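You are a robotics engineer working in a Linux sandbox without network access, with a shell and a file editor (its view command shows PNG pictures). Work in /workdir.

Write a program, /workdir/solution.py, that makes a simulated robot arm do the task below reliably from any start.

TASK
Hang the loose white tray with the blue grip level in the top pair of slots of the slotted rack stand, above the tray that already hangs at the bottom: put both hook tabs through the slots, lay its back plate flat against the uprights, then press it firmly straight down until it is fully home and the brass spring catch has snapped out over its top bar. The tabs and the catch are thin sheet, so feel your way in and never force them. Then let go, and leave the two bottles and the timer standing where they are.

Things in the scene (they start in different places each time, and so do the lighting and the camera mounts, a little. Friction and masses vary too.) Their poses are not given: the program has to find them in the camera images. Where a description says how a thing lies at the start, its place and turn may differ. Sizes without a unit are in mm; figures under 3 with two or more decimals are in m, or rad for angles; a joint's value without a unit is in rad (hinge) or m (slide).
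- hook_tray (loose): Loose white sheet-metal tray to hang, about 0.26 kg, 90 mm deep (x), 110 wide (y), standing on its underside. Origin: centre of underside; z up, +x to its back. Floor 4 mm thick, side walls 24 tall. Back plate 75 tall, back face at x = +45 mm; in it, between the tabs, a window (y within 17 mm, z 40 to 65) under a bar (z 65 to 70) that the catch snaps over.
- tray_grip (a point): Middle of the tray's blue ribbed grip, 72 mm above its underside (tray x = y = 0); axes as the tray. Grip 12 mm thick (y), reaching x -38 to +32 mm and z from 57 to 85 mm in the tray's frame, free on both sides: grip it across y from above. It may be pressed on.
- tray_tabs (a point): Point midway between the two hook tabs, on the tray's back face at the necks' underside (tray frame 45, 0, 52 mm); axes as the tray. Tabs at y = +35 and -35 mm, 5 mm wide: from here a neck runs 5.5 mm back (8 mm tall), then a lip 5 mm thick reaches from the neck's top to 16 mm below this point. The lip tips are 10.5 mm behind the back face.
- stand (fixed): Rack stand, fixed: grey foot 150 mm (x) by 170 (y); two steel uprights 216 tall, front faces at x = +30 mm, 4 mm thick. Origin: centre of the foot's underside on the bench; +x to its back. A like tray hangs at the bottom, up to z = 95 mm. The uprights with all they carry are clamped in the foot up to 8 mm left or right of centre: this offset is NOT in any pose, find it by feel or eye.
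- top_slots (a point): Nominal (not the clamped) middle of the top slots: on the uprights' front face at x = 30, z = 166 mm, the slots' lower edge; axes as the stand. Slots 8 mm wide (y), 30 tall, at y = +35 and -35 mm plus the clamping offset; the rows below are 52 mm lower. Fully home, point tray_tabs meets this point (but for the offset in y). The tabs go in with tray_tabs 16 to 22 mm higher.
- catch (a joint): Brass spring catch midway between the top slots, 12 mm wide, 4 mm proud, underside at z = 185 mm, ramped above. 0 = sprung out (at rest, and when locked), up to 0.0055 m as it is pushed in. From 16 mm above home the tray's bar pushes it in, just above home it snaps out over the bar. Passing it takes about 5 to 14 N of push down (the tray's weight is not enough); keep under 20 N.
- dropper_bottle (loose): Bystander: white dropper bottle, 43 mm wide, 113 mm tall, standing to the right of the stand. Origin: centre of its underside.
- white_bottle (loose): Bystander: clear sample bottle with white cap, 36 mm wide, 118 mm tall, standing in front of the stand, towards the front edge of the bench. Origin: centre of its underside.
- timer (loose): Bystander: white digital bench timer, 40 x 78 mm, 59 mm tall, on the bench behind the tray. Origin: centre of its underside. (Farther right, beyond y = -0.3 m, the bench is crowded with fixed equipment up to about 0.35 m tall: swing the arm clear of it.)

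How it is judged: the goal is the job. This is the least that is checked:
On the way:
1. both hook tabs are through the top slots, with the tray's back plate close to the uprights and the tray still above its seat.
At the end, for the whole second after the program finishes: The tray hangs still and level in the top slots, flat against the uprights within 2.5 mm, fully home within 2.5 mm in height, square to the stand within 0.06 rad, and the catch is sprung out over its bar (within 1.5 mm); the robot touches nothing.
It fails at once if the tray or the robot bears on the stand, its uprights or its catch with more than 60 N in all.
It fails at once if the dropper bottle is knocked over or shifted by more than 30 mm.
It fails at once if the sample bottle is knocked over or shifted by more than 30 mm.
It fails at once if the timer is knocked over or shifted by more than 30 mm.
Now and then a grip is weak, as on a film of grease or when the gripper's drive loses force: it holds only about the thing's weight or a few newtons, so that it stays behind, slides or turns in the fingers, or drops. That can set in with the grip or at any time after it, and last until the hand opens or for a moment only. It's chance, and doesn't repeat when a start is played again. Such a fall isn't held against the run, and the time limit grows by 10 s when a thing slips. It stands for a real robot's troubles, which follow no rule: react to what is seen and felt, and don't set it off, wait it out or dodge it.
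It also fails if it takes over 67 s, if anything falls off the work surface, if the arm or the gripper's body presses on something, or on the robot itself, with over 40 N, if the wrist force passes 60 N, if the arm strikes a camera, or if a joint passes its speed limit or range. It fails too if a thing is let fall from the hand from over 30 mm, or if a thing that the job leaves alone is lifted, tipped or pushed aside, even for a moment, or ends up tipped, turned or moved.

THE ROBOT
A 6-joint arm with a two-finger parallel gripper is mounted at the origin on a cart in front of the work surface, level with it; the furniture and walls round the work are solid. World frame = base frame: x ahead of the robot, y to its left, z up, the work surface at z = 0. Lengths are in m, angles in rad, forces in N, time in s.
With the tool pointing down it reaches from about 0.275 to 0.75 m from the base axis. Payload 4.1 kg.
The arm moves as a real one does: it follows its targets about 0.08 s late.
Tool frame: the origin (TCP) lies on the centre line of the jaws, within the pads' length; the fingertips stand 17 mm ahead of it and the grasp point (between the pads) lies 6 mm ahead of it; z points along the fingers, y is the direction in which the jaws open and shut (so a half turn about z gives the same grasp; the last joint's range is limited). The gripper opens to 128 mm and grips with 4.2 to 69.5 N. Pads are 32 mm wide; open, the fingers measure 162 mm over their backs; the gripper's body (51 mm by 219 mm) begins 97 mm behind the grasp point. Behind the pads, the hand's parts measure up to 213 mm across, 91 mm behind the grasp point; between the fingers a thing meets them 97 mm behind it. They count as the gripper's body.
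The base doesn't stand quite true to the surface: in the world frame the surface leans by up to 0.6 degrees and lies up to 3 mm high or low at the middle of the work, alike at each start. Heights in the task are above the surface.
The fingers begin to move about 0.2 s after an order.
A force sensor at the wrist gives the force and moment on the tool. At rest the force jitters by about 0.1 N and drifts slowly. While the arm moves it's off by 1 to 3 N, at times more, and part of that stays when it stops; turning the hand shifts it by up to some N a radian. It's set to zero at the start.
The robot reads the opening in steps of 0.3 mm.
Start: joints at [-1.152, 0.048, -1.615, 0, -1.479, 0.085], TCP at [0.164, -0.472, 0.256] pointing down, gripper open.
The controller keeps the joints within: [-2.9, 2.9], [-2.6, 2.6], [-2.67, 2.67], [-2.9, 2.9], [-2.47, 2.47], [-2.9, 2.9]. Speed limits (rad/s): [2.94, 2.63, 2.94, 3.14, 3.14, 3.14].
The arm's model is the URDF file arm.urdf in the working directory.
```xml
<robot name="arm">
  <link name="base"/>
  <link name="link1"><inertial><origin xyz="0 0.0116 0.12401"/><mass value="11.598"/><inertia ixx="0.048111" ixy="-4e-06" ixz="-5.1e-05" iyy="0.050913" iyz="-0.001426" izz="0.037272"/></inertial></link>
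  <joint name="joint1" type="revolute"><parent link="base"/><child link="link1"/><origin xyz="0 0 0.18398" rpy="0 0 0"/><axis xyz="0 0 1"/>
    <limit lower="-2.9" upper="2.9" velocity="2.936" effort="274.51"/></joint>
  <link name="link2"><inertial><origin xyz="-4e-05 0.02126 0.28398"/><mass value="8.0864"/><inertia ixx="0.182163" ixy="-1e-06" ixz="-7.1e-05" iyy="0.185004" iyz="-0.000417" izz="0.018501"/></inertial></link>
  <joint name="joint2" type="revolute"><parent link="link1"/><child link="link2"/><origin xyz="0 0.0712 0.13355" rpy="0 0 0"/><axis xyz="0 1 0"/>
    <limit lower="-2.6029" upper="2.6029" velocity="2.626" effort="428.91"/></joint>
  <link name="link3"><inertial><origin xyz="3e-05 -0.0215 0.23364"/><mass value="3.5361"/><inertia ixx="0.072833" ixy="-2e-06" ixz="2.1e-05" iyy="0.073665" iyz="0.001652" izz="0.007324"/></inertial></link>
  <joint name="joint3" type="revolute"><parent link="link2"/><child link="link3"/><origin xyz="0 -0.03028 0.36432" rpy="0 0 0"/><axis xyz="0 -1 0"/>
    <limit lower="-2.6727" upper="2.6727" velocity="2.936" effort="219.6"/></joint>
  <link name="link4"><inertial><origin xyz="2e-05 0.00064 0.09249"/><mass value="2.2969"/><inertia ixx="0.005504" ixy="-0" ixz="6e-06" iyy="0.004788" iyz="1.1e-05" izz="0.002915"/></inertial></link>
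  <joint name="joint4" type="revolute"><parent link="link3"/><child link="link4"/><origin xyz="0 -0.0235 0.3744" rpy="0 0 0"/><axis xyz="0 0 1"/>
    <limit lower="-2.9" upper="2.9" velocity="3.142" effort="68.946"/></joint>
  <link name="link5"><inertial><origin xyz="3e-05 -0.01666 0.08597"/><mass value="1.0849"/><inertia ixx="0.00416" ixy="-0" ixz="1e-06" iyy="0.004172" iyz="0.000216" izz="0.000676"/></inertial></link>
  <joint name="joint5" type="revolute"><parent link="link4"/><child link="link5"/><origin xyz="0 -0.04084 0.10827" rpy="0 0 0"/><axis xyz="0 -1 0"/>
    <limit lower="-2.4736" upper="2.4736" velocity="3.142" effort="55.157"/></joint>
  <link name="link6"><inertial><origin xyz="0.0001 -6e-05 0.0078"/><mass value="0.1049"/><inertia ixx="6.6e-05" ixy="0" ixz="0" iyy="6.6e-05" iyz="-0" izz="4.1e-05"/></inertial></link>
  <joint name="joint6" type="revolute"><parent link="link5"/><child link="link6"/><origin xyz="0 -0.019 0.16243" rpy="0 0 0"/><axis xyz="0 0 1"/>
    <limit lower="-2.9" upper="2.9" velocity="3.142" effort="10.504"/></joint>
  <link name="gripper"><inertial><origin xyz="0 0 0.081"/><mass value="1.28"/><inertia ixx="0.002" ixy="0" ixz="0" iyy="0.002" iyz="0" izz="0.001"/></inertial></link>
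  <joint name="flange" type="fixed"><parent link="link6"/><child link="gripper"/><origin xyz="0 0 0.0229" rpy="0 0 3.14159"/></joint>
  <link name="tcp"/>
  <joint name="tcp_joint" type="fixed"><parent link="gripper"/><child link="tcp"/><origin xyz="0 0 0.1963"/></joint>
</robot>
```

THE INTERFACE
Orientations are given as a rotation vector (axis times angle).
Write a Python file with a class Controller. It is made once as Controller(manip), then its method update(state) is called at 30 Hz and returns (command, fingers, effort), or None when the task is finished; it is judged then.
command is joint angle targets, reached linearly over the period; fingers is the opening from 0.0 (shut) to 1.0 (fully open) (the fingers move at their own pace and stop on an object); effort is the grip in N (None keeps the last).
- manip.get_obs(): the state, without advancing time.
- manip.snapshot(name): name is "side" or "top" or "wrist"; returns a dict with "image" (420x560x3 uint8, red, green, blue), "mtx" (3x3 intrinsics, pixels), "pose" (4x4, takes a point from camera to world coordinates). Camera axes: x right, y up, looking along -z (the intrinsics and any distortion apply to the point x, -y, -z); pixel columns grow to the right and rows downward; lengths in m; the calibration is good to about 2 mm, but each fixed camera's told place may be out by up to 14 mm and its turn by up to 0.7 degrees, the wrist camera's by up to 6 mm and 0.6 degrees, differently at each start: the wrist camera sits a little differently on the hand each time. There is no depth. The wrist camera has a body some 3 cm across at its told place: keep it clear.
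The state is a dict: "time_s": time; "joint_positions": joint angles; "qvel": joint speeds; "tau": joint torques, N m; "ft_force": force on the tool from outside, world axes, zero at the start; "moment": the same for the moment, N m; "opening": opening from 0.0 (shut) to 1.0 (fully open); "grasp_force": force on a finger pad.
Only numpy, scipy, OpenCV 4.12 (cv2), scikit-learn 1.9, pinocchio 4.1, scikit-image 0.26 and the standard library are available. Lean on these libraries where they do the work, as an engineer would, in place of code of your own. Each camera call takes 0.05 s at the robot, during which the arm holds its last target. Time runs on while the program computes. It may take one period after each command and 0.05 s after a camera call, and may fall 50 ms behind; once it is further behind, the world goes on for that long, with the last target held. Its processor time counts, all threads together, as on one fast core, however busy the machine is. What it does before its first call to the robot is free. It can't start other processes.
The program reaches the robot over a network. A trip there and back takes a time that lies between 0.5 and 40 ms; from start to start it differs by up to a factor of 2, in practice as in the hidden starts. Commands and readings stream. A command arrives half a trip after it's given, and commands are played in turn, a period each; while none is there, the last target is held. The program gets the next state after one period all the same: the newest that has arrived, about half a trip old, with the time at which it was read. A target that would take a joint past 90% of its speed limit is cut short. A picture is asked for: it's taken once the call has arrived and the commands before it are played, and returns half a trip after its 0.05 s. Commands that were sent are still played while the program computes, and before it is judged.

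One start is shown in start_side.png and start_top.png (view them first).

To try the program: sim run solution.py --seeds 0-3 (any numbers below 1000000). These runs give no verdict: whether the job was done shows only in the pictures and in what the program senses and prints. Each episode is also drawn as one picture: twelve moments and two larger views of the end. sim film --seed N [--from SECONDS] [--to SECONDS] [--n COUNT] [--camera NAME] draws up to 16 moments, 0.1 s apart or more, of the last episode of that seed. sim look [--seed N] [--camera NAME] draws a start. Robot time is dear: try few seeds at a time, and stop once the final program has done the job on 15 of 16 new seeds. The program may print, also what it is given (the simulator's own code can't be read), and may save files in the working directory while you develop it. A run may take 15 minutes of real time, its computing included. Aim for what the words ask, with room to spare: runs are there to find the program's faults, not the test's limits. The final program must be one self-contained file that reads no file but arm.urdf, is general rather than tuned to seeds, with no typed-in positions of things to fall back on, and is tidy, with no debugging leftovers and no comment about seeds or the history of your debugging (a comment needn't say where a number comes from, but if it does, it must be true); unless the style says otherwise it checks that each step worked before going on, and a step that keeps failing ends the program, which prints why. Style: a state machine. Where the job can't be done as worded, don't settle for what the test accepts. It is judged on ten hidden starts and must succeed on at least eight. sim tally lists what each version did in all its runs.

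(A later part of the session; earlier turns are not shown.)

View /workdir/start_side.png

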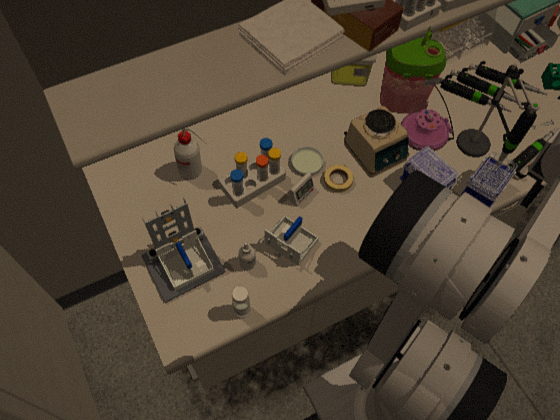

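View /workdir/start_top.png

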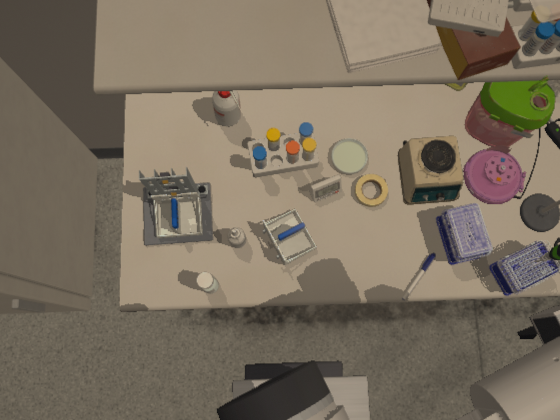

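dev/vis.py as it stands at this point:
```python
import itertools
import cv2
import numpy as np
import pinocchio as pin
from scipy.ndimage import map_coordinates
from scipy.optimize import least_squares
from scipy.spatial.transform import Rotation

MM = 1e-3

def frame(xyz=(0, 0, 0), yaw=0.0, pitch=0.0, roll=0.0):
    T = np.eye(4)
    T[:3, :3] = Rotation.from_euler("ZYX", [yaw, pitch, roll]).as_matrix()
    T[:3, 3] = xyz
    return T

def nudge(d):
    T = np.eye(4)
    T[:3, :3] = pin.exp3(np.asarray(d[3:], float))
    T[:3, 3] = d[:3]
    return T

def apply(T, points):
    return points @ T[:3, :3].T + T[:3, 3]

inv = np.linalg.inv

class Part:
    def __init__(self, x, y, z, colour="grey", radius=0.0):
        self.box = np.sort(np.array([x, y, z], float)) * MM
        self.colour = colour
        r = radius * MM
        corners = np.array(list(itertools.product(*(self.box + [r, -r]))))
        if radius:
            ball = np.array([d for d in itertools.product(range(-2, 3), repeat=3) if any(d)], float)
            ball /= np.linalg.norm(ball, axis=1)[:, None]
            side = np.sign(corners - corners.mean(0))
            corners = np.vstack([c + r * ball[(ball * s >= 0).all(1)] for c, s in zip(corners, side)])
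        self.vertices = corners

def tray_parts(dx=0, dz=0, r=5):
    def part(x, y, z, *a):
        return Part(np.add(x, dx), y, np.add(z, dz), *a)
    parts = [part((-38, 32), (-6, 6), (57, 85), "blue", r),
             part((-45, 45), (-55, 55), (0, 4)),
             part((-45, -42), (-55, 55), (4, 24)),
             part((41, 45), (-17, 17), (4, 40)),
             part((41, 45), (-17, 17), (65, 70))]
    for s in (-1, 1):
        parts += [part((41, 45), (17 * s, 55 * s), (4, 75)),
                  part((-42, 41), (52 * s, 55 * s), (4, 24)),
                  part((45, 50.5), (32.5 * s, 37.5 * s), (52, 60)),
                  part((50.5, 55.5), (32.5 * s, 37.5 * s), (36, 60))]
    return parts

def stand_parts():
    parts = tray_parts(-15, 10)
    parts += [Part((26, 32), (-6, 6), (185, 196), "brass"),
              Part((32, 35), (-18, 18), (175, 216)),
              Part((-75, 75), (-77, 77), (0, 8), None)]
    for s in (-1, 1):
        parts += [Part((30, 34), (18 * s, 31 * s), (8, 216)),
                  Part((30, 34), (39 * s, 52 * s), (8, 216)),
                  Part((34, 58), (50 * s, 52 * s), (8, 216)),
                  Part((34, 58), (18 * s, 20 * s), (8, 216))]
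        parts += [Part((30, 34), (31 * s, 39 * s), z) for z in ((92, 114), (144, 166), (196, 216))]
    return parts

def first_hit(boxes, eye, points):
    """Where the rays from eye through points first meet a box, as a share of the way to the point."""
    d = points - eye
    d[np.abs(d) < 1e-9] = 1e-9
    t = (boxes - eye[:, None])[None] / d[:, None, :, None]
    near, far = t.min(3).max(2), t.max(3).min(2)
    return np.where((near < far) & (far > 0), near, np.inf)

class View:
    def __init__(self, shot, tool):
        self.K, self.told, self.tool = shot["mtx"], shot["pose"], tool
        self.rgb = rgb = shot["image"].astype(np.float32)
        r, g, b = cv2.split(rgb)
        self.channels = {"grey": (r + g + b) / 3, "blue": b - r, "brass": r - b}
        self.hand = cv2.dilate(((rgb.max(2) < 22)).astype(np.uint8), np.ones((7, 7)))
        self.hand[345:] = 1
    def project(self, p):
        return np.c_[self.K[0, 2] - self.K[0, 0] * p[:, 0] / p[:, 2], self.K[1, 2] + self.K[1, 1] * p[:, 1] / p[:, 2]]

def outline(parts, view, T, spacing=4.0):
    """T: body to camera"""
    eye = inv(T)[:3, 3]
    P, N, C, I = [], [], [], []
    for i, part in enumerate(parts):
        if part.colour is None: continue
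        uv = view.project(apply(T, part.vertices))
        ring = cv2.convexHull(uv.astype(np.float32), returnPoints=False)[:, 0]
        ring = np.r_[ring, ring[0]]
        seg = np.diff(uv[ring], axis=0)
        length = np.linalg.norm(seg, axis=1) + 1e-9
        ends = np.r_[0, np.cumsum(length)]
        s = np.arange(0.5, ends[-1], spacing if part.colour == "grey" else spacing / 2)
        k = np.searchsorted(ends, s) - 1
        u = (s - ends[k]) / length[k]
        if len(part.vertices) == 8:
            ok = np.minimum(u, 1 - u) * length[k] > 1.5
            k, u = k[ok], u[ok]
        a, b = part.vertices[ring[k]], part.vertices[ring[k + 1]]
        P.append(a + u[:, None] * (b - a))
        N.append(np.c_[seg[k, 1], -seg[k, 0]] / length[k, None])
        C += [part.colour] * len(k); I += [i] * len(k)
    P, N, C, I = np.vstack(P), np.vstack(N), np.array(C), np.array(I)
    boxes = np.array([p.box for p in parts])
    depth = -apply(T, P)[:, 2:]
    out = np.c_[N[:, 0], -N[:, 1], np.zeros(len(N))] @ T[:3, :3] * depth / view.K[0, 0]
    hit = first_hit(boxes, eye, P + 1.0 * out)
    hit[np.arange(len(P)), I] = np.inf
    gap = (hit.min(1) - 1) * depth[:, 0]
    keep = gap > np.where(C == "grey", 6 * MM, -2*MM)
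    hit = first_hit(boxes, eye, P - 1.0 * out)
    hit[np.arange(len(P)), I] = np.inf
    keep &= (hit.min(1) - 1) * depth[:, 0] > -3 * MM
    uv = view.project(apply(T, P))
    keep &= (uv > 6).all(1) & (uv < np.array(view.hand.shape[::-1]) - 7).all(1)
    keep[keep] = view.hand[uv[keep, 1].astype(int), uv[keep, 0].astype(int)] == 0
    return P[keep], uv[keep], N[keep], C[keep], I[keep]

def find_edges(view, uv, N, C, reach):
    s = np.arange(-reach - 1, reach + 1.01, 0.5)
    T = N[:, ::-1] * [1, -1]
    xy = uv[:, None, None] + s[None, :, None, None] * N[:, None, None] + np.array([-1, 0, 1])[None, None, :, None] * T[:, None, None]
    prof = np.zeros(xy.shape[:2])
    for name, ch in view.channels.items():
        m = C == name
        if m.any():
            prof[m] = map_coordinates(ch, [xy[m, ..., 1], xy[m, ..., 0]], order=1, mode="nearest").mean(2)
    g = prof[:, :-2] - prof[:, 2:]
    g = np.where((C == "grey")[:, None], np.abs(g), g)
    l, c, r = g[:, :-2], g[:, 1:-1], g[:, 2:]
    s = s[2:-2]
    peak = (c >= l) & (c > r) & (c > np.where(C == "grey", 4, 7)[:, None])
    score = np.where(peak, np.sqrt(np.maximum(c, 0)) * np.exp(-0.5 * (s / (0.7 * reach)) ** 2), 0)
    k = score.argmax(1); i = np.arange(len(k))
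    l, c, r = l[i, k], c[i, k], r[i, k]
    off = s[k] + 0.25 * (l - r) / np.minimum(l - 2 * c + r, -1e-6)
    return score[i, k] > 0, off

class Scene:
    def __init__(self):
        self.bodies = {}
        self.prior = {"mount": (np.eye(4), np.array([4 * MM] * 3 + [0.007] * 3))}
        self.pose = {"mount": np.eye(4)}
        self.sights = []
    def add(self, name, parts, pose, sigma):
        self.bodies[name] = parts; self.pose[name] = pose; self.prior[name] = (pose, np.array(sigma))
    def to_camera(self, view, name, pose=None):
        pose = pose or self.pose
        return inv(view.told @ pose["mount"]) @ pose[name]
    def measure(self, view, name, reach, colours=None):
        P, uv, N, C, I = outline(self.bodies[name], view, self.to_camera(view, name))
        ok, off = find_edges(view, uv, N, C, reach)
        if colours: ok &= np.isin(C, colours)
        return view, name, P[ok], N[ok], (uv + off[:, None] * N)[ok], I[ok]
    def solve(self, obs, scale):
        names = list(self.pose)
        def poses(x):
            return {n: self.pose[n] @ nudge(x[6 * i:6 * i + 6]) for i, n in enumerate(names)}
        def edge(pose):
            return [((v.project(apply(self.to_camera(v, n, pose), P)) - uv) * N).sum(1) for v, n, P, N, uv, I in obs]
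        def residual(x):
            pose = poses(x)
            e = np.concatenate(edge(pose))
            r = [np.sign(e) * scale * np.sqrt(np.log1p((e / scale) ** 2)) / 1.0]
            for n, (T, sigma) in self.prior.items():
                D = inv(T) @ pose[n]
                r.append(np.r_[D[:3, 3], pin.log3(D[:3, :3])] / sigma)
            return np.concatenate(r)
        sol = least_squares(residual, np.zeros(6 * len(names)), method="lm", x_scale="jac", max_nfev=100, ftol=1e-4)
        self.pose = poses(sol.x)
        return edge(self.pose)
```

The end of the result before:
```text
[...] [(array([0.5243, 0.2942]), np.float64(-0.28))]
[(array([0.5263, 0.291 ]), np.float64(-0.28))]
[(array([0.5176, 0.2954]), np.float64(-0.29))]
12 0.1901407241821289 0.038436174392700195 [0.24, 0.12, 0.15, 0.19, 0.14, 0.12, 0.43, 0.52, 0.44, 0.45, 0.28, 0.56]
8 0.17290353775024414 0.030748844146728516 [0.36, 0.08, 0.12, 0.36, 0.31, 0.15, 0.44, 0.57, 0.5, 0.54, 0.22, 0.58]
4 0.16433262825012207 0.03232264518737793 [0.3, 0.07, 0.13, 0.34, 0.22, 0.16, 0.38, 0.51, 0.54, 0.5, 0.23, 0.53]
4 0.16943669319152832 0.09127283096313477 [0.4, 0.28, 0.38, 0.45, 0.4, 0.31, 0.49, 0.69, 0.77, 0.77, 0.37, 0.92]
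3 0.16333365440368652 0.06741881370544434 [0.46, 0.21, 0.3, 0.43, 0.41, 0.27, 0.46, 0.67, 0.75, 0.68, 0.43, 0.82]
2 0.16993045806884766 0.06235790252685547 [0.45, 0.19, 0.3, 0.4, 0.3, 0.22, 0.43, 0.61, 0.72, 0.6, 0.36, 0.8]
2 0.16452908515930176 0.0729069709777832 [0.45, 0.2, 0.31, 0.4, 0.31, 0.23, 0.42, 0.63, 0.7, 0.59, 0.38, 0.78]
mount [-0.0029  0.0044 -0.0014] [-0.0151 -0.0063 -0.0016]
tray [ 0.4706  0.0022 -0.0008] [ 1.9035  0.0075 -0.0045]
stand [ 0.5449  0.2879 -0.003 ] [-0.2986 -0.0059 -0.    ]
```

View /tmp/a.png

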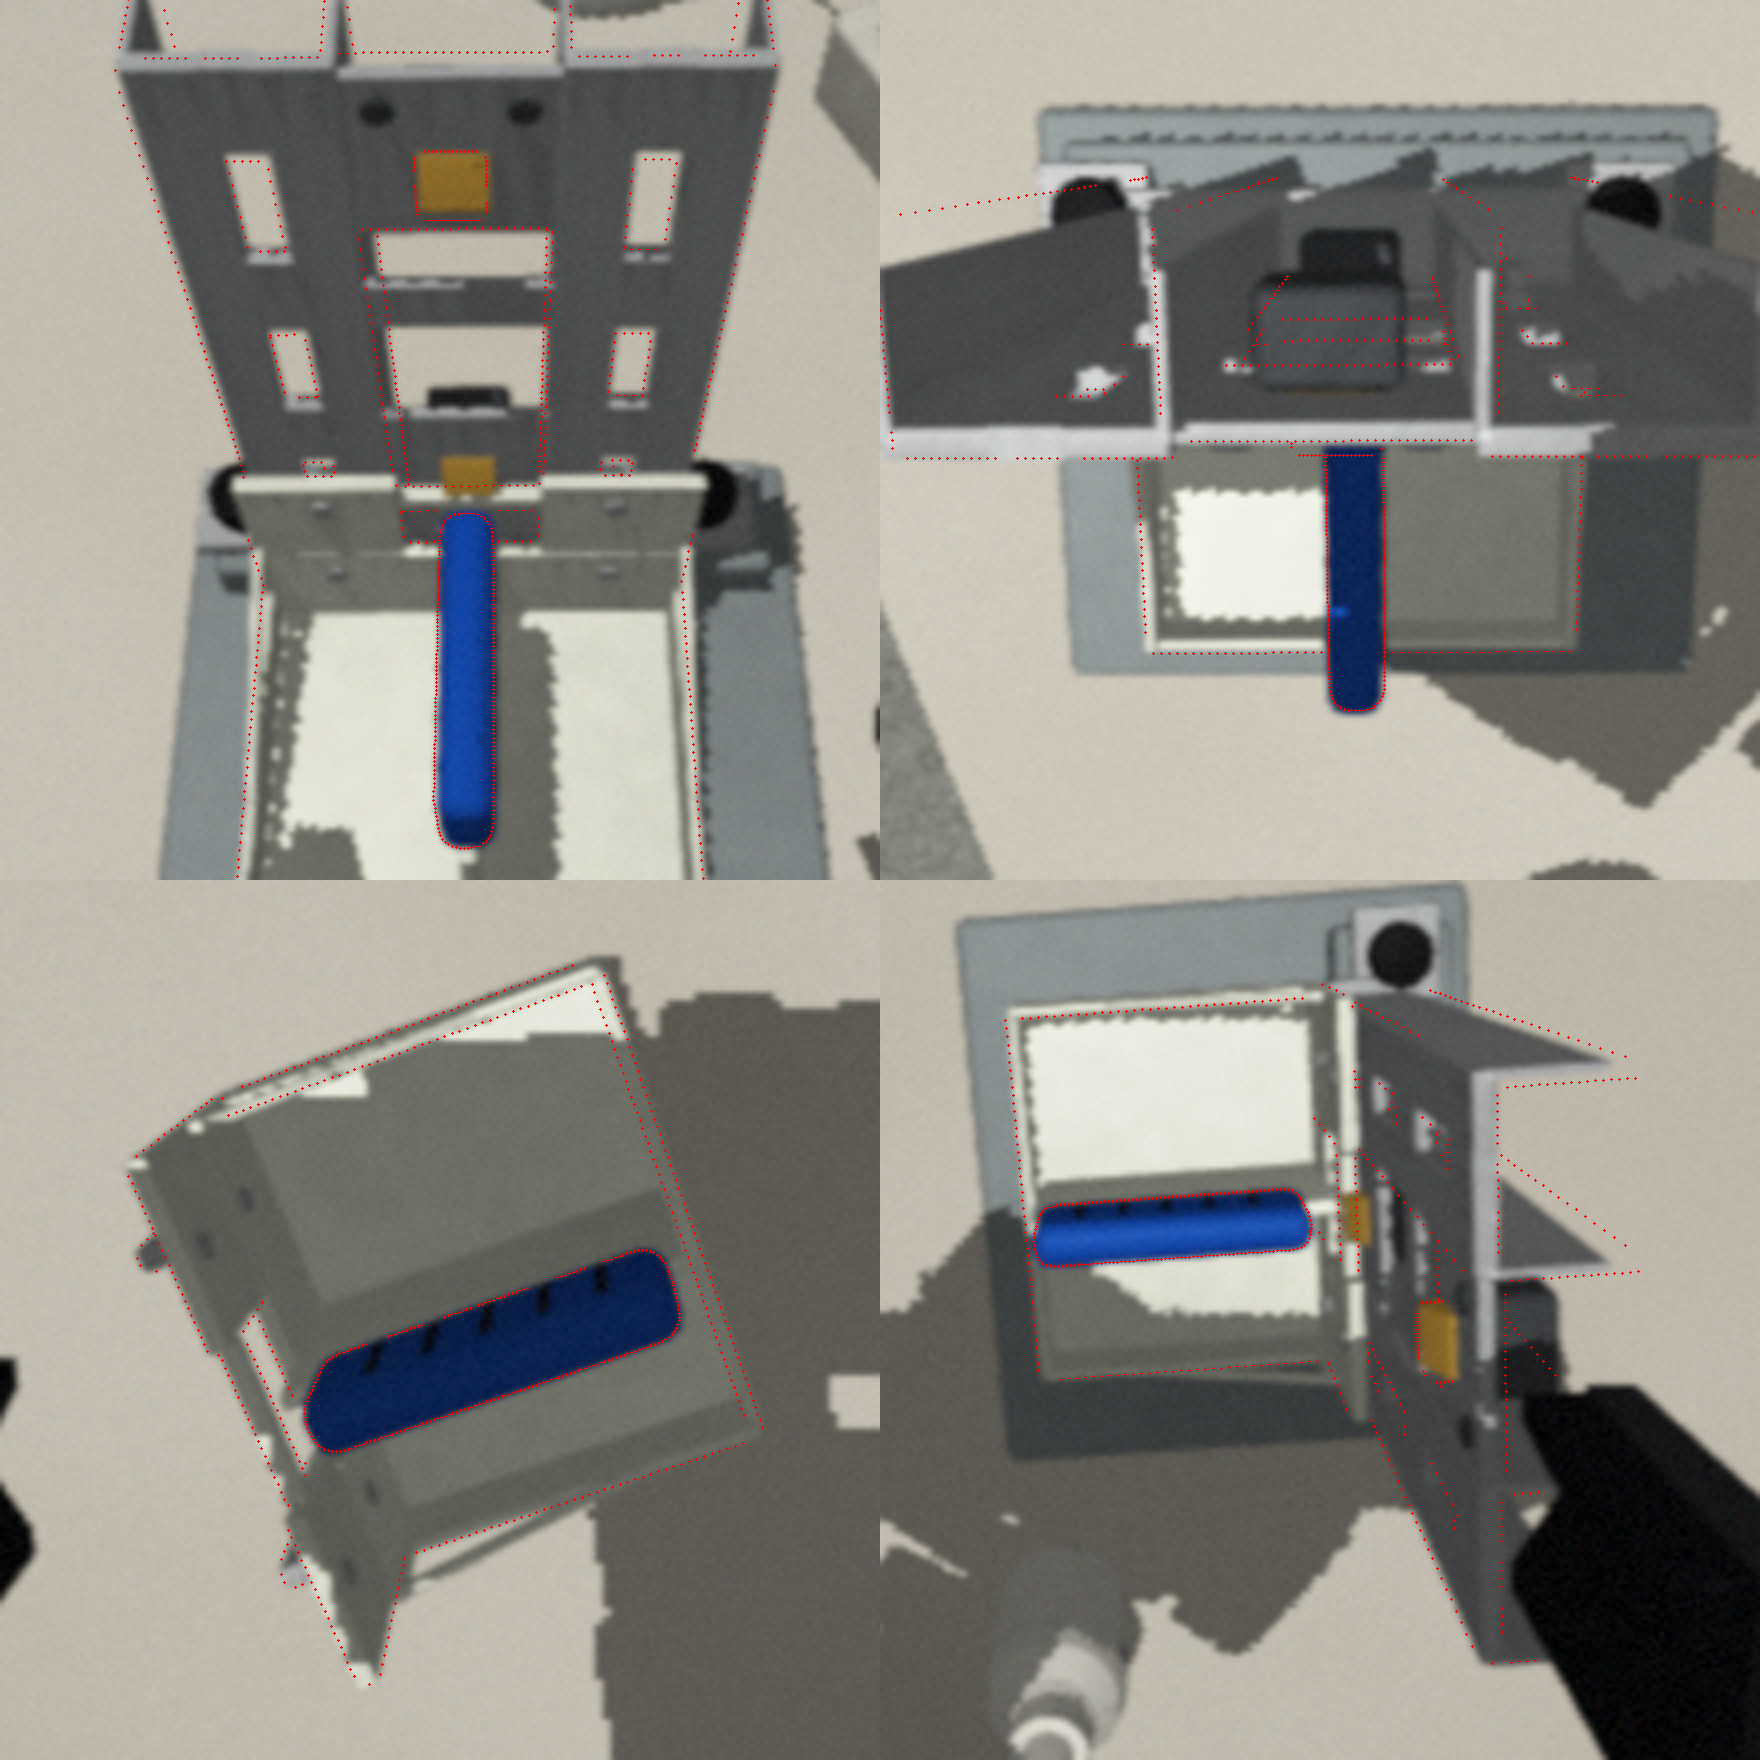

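```bash
cd /workdir; cat > dev/t2.py <<'E'
import sys,pickle,time; sys.path.insert(0,'dev')
import vis
from vis import *
np.set_printoptions(precision=4,suppress=True)
sh,log=pickle.load(open('dev/p1_4765.pkl','rb'))
V=[View(s,s['tcp']) for s in sh[2:]]
D=dict(gx0=-38,gx1=32,gy=6,gz0=57,gz1=85,ldx=-15,ldz=10,cx=26,cz0=185,cz1=196,cy=6,uin=17,uout=53,ufl=54,ft=2,top=216,s0=31,s1=39,sz0=166,sz1=196,pl=41,ty=55,fx=-45,wt=2,f=1,k1=0,cu=0,cv=0,px=32,ptop=214)
def tp(d,dx=0,dz=0):
    def part(x, y, z, *a):
        return Part(np.add(x, dx), y, np.add(z, dz), *a)
    ty,pl,fx=d['ty'],d['pl'],d['fx']
    parts = [part((d['gx0'], d['gx1']), (-d['gy'], d['gy']), (d['gz0'], d['gz1']), "blue", RAD),
             part((fx, 45), (-ty, ty), (0, 4)),
             part((fx, fx+d['wt']), (-ty, ty), (4, 24)),
             part((pl, 45), (-17, 17), (4, 40)),
             part((pl, 45), (-17, 17), (65, 70))]
    for s in (-1, 1):
        parts += [part((pl, 45), (17 * s, ty * s), (4, 75)),
                  part((fx, pl), ((ty-d['wt']) * s, ty * s), (4, 24)),
                  part((45, 50.5), (32.5 * s, 37.5 * s), (52, 60)),
                  part((50.5, 55.5), (32.5 * s, 37.5 * s), (36, 60))]
    return parts
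def sp(d):
    parts = tp(d,d['ldx'], d['ldz']); a,b=d['uin'],d['uout']; top=d['top']
    parts += [Part((d['cx'], 32), (-d['cy'], d['cy']), (d['cz0'], d['cz1']), "brass"),
              Part((d['cx'], 32), (-d['cy'], d['cy']), (d['cz0']-104, d['cz1']-104), "brass"),
              Part((d['px'], 35), (-a, a), (8, d['ptop']),None),
              Part((35, 56), (-10, 10), (70, 200),None),
              Part((-75, 75), (-77, 77), (0, 8), None)]
    for s in (-1, 1):
        parts += [Part((30, 34), (a * s, d['s0'] * s), (8, top)),
                  Part((30, 34), (d['s1'] * s, b * s), (8, top)),
                  Part((34, d['ufl']), ((b-d['ft']) * s, b * s), (8, top)),
                  Part((34, d['ufl']), (a * s, (a+d['ft']) * s), (8, top))]
        parts += [Part((30, 34), (d['s0'] * s, d['s1'] * s), z) for z in ((d['sz1']-104, d['sz0']-52), (d['sz1']-52, d['sz0']), (d['sz1'], top))]
    return parts
RAD=float(sys.argv[1]); fixed=sys.argv[2].split(',')
def project(self,p):
    x=-p[:,0]/p[:,2]; y=p[:,1]/p[:,2]; s=D['f']*(1+D['k1']*(x*x+y*y))
    return np.c_[self.K[0,2]+D['cu']+self.K[0,0]*x*s,self.K[1,2]+D['cv']+self.K[1,1]*y*s]
View.project=project
S=Scene(); sig=[.02,.02,.004,.008,.008,.1]
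S.add('tray',tp(D),frame([.4706,.0022,-.0008],1.9035),sig)
S.add('stand',sp(D),frame([.5449,.2879,-.002],-.2986),sig)
S.pose['mount']=frame([-0.0029,0.0044,-0.0014],-0.0151,-0.0063,-0.0016)
sights=[(v,'tray') for v in V[1:6]]+[(v,'stand') for v in V[6:]]
keys=[k for k in D if k not in fixed]; D0=dict(D)
sg={k:2 for k in D}; sg.update(f=.02,k1=.05,cu=3,cv=3)
for reach in (3,3,2,2,2):
    obs=[S.measure(v,n,reach) for v,n in sights]
    W=[]
    for v,n,P,N,uv,I in obs:
        B=np.array([p.box for p in S.bodies[n]])[I]; W.append((P-B[...,0])/(B[...,1]-B[...,0]))
    base=dict(S.pose); Db=dict(D); names=list(base)
    def E(x):
        for i,n in enumerate(names): S.pose[n]=base[n]@nudge(x[6*i:6*i+6])
        for i,k in enumerate(keys): D[k]=Db[k]+x[18+i]
        S.bodies={'tray':tp(D),'stand':sp(D)}; BB={n:np.array([p.box for p in b]) for n,b in S.bodies.items()}
        return [((v.project(apply(S.to_camera(v,n),BB[n][I][...,0]+w*np.diff(BB[n][I])[...,0]))-uv)*N).sum(1) for (v,n,P,N,uv,I),w in zip(obs,W)]
    def res(x):
        e=np.concatenate(E(x)); r=[np.sign(e)*.4*np.sqrt(np.log1p((e/.4)**2))]
        for n,(T,s) in S.prior.items():
            A=inv(T)@S.pose[n]; r.append(np.r_[A[:3,3],pin.log3(A[:3,:3])]/s*.5)
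        r.append([(D[k]-D0[k])/sg[k]*.5 for k in keys]); return np.concatenate(r)
    sol=least_squares(res,np.zeros(18+len(keys)),method='lm',x_scale='jac',ftol=1e-4); e=E(sol.x)
print(round(sol.cost,1),[round(float(np.median(abs(x))),2) for x in e])
print({k:round(float(D[k]),3) for k in keys})
for n,T in S.pose.items(): print(n,T[:3,3],Rotation.from_matrix(T[:3,:3]).as_euler('ZYX'))
def draw(v,n,f=4,w=220):
    P,uv,N,C,I=outline(S.bodies[n],v,S.to_camera(v,n),2)
    c=((uv.min(0)+uv.max(0))/2-w/2).astype(int); c=np.clip(c,0,[560-w,420-w])
    im=cv2.resize(v.rgb[c[1]:c[1]+w,c[0]:c[0]+w,::-1].astype(np.uint8),None,fx=f,fy=f,interpolation=cv2.INTER_CUBIC)
    for p in (uv-c+.5)*f-.5: cv2.circle(im,tuple(np.round(p).astype(int)),1,(0,0,255),-1)
    return im
cv2.imwrite('/tmp/a.png',np.vstack([np.hstack([draw(*sights[i]) for i in r]) for r in ((7,10),(1,9))]))
E
export OMP_NUM_THREADS=1; python dev/t2.py 4 sz0,top,f,k1,cu,cv > /tmp/o1 & python dev/t2.py 5 sz0,top,f,k1,cu,cv >/tmp/o2 &  wait; cat /tmp/o1 /tmp/o2; python dev/t2.py 4.5 sz0,top
```

View /tmp/a.png

```text
181.5 [0.13, 0.24, 0.27, 0.29, 0.23, 0.33, 0.42, 0.33, 0.42, 0.29, 0.47]
{'gx0': -37.757, 'gx1': 31.62, 'gy': 5.652, 'gz0': 56.958, 'gz1': 85.142, 'ldx': -14.62, 'ldz': 8.015, 'cx': 26.327, 'cz0': 185.262, 'cz1': 193.898, 'cy': 6.013, 'uin': 18.553, 'uout': 51.684, 'ufl': 55.044, 'ft': 0.256, 's0': 30.91, 's1': 39.412, 'sz1': 196.272, 'pl': 41.586, 'ty': 55.263, 'fx': -45.079, 'wt': 2.474, 'px': 32.0, 'ptop': 214.0}
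mount [-0.0031  0.004  -0.001 ] [-0.0159 -0.0071 -0.001 ]
tray [ 0.4708  0.0023 -0.0001] [ 1.9016  0.004  -0.0071]
stand [ 0.5445  0.2877 -0.0016] [-0.3001 -0.0043 -0.001 ]
181.3 [0.15, 0.25, 0.25, 0.27, 0.22, 0.35, 0.42, 0.34, 0.4, 0.28, 0.48]
{'gx0': -38.096, 'gx1': 31.927, 'gy': 5.689, 'gz0': 56.105, 'gz1': 85.969, 'ldx': -14.606, 'ldz': 7.918, 'cx': 26.312, 'cz0': 185.293, 'cz1': 193.845, 'cy': 6.015, 'uin': 18.583, 'uout': 51.67, 'ufl': 55.094, 'ft': 0.222, 's0': 30.91, 's1': 39.416, 'sz1': 196.276, 'pl': 41.567, 'ty': 55.286, 'fx': -45.113, 'wt': 2.503, 'px': 32.0, 'ptop': 214.0}
mount [-0.0031  0.0041 -0.001 ] [-0.0159 -0.0071 -0.0009]
tray [ 0.4708  0.0023 -0.0003] [ 1.9018  0.0041 -0.0071]
stand [ 0.5446  0.2877 -0.0016] [-0.2998 -0.0045 -0.0008]
178.1 [0.13, 0.3, 0.26, 0.28, 0.27, 0.3, 0.42, 0.33, 0.43, 0.27, 0.43]
{'gx0': -37.921, 'gx1': 31.646, 'gy': 5.669, 'gz0': 56.963, 'gz1': 85.886, 'ldx': -14.641, 'ldz': 8.102, 'cx': 26.498, 'cz0': 185.128, 'cz1': 193.828, 'cy': 6.051, 'uin': 18.529, 'uout': 51.618, 'ufl': 54.943, 'ft': 0.26, 's0': 30.903, 's1': 39.405, 'sz1': 196.37, 'pl': 41.576, 'ty': 55.242, 'fx': -45.08, 'wt': 2.512, 'f': 0.996, 'k1': 0.006, 'cu': -1.271, 'cv': -3.098, 'px': 32.0, 'ptop': 214.0}
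mount [-0.003   0.004  -0.0023] [-0.016  -0.0034  0.0074]
tray [ 0.4707  0.0023 -0.0007] [ 1.9021  0.0044 -0.007 ]
stand [ 0.5446  0.2877 -0.0017] [-0.2999 -0.005  -0.0007]
```

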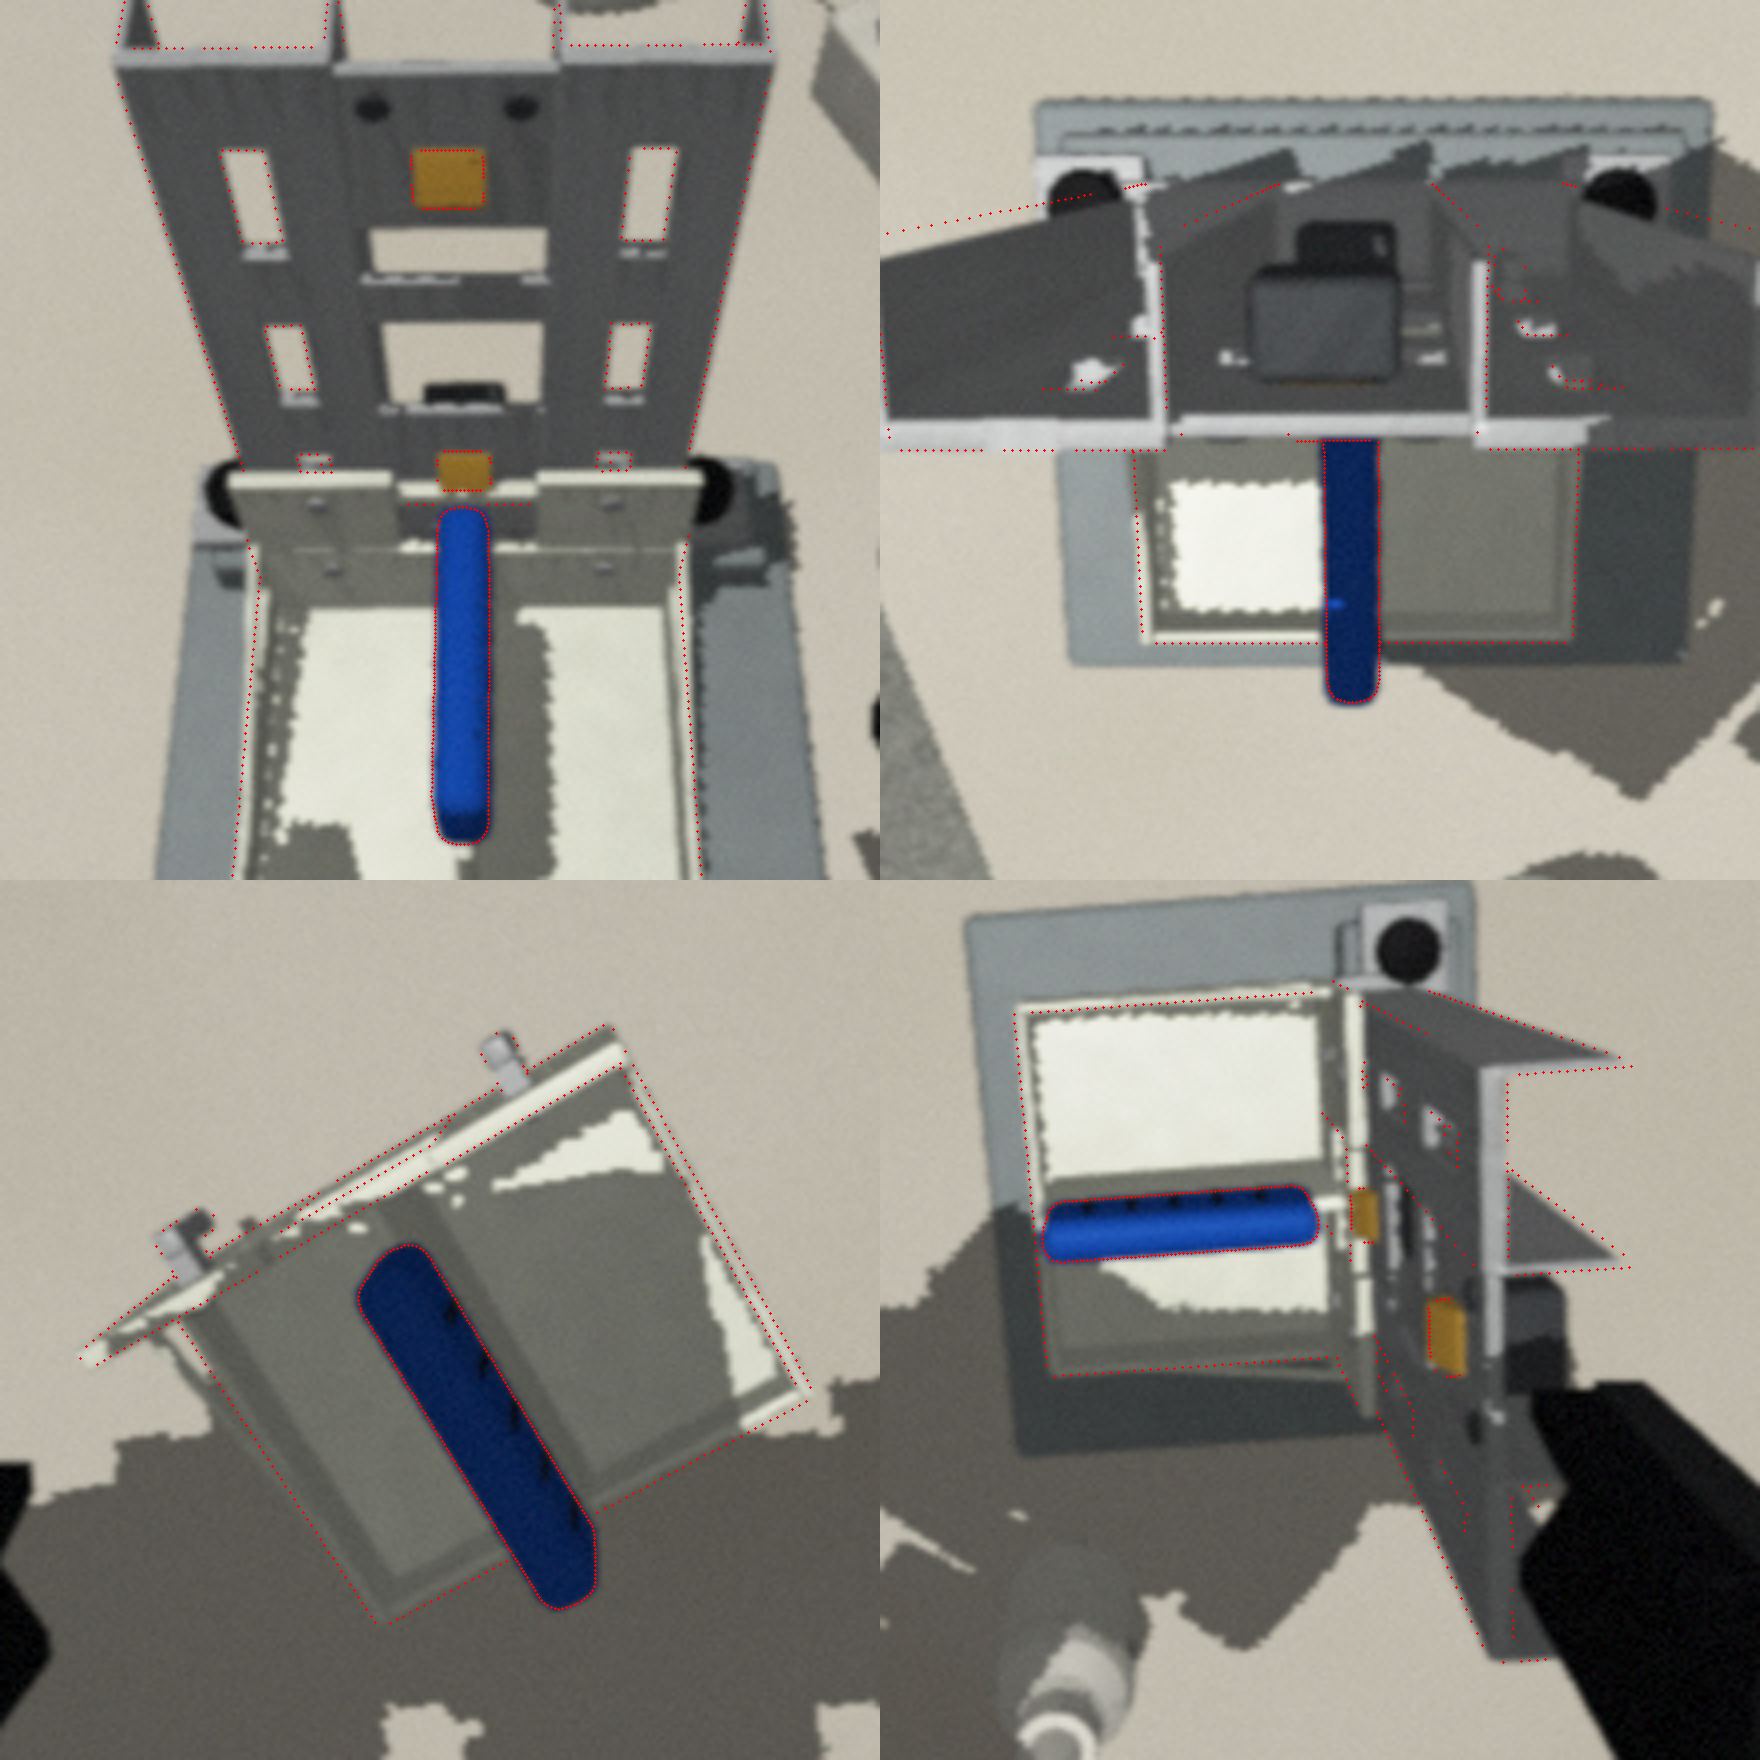

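```bash
cd /workdir; python - <<'E'
s=open('dev/vis.py').read()
s=s.replace("r, g, b = cv2.split(rgb)","r, g, b = cv2.split(255*(rgb/255)**GAM)").replace("MM = 1e-3","MM = 1e-3\nimport os; GAM=float(os.environ.get('GAM',1))")
s=s.replace('''"blue": b - r, "brass": r - b''','''"blue": b - 1.2*r, "brass": r - b''')
s=s.replace('np.where(C == "grey", 4, 7)','np.where(C == "grey", 2, 2)')
open('dev/vis.py','w').write(s)
s=open('dev/t2.py').read()
s=s.replace("(8, top)),\n                  Part((34, d['ufl']), (a * s, (a+d['ft']) * s), (8, top))]","(8, top),None),\n                  Part((34, d['ufl']), (a * s, (a+d['ft']) * s), (8, top),None)]")
s=s.replace("    W=[]\n","    obs=[(v,n,*[a[(P[:,2]<.21)|(P[:,0]<.031)] for a in (P,N,uv,I)]) for v,n,P,N,uv,I in obs]\n    W=[]\n")
open('dev/t2.py','w').write(s)
E
export OMP_NUM_THREADS=1; for g in 1 1.6 2.2; do GAM=$g python dev/t2.py 4.5 sz0,f,k1,cu,cv,ft,ufl > /tmp/o$g & done; wait; cat /tmp/o1 /tmp/o1.6 /tmp/o2.2
python - <<'E'
import pickle,numpy as np
sh,log=pickle.load(open('dev/p1_4765.pkl','rb'))
im=sh[10]['image']
print(im[150,205:232].T); print(im[280,260:284].T)
im=sh[6]['image']
print(im[250,255:287].T)
E
```

```text
164.4 [0.16, 0.26, 0.2, 0.22, 0.21, 0.33, 0.34, 0.28, 0.43, 0.3, 0.53]
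{'gx0': -37.974, 'gx1': 31.714, 'gy': 5.715, 'gz0': 56.783, 'gz1': 85.638, 'ldx': -14.471, 'ldz': 7.807, 'cx': 26.329, 'cz0': 185.263, 'cz1': 193.985, 'cy': 5.999, 'uin': 16.286, 'uout': 51.703, 'top': 216.524, 's0': 30.898, 's1': 39.406, 'sz1': 196.247, 'pl': 41.521, 'ty': 55.301, 'fx': -45.194, 'wt': 2.847, 'px': 32.0, 'ptop': 214.0}
mount [-0.0032  0.0039 -0.001 ] [-0.0161 -0.0075 -0.0005]
tray [ 0.4708  0.0022 -0.0001] [ 1.902   0.0059 -0.0073]
stand [ 0.5445  0.2877 -0.0016] [-0.3005 -0.0037 -0.0006]
161.6 [0.14, 0.28, 0.24, 0.22, 0.22, 0.37, 0.39, 0.36, 0.34, 0.24, 0.46]
{'gx0': -38.334, 'gx1': 31.757, 'gy': 5.935, 'gz0': 56.621, 'gz1': 86.033, 'ldx': -14.403, 'ldz': 7.403, 'cx': 26.059, 'cz0': 185.522, 'cz1': 193.94, 'cy': 5.977, 'uin': 16.394, 'uout': 51.711, 'top': 215.699, 's0': 31.064, 's1': 39.216, 'sz1': 196.0, 'pl': 41.357, 'ty': 55.313, 'fx': -45.263, 'wt': 2.797, 'px': 32.0, 'ptop': 214.0}
mount [-0.0032  0.004  -0.0014] [-0.0158 -0.0074 -0.0004]
tray [ 0.4708  0.0023 -0.0009] [ 1.9025  0.0073 -0.0072]
stand [ 0.5446  0.288  -0.0015] [-0.3    -0.0041  0.0008]
163.2 [0.16, 0.25, 0.24, 0.28, 0.24, 0.44, 0.46, 0.37, 0.21, 0.28, 0.44]
{'gx0': -38.459, 'gx1': 31.908, 'gy': 6.183, 'gz0': 57.034, 'gz1': 85.872, 'ldx': -14.468, 'ldz': 7.35, 'cx': 25.9, 'cz0': 185.623, 'cz1': 193.706, 'cy': 5.901, 'uin': 15.974, 'uout': 51.836, 'top': 215.451, 's0': 31.064, 's1': 39.027, 'sz1': 195.777, 'pl': 41.302, 'ty': 55.275, 'fx': -45.147, 'wt': 2.701, 'px': 32.0, 'ptop': 214.0}
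mount [-0.003   0.0039 -0.0018] [-0.0174 -0.0067  0.0001]
tray [ 0.4708  0.0024 -0.0011] [ 1.9012  0.0069 -0.0076]
stand [ 0.5448  0.288  -0.0014] [-0.3019 -0.005   0.0016]
[[ 76  75  79  79  78  75  78  85 119 165 187 194 190 195 193 193 192 192
  171 133  94  76  76  74  78  77  74]
 [ 80  75  79  79  79  77  80  83 118 163 182 189 185 187 187 188 187 186
  169 130  93  77  76  74  78  79  76]
 [ 79  76  81  79  77  78  79  83 111 150 168 175 170 175 174 173 174 171
  155 122  92  78  77  76  78  78  75]]
[[223 222 214 187 128  54  21  18  21  21  15  19  19  16  18  10  14  18
   46  76  98 102 106 104]
 [223 223 218 192 137  80  66  68  73  71  69  72  68  68  65  57  54  50
   57  79 104 103 108 104]
 [210 208 203 185 156 145 155 164 170 169 168 168 167 163 156 142 131 112
   91  83  94  96  98  95]]
[[135 134 133 137 131 104  62  26  13  10  13   6  14  16  12  11  14  17
   16   6  12  15  13  14  18  42  93 132 134 138 137 139]
 [136 135 136 139 133 109  76  48  43  38  41  38  41  43  43  43  43  43
   44  40  39  39  42  41  41  53  98 132 137 139 138 138]
 [125 125 125 129 125 116 103  97  98  95  96  98 100 101 101  98 101 101
  101  99  97  97  97  96  94  86 103 124 127 129 127 130]]
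```

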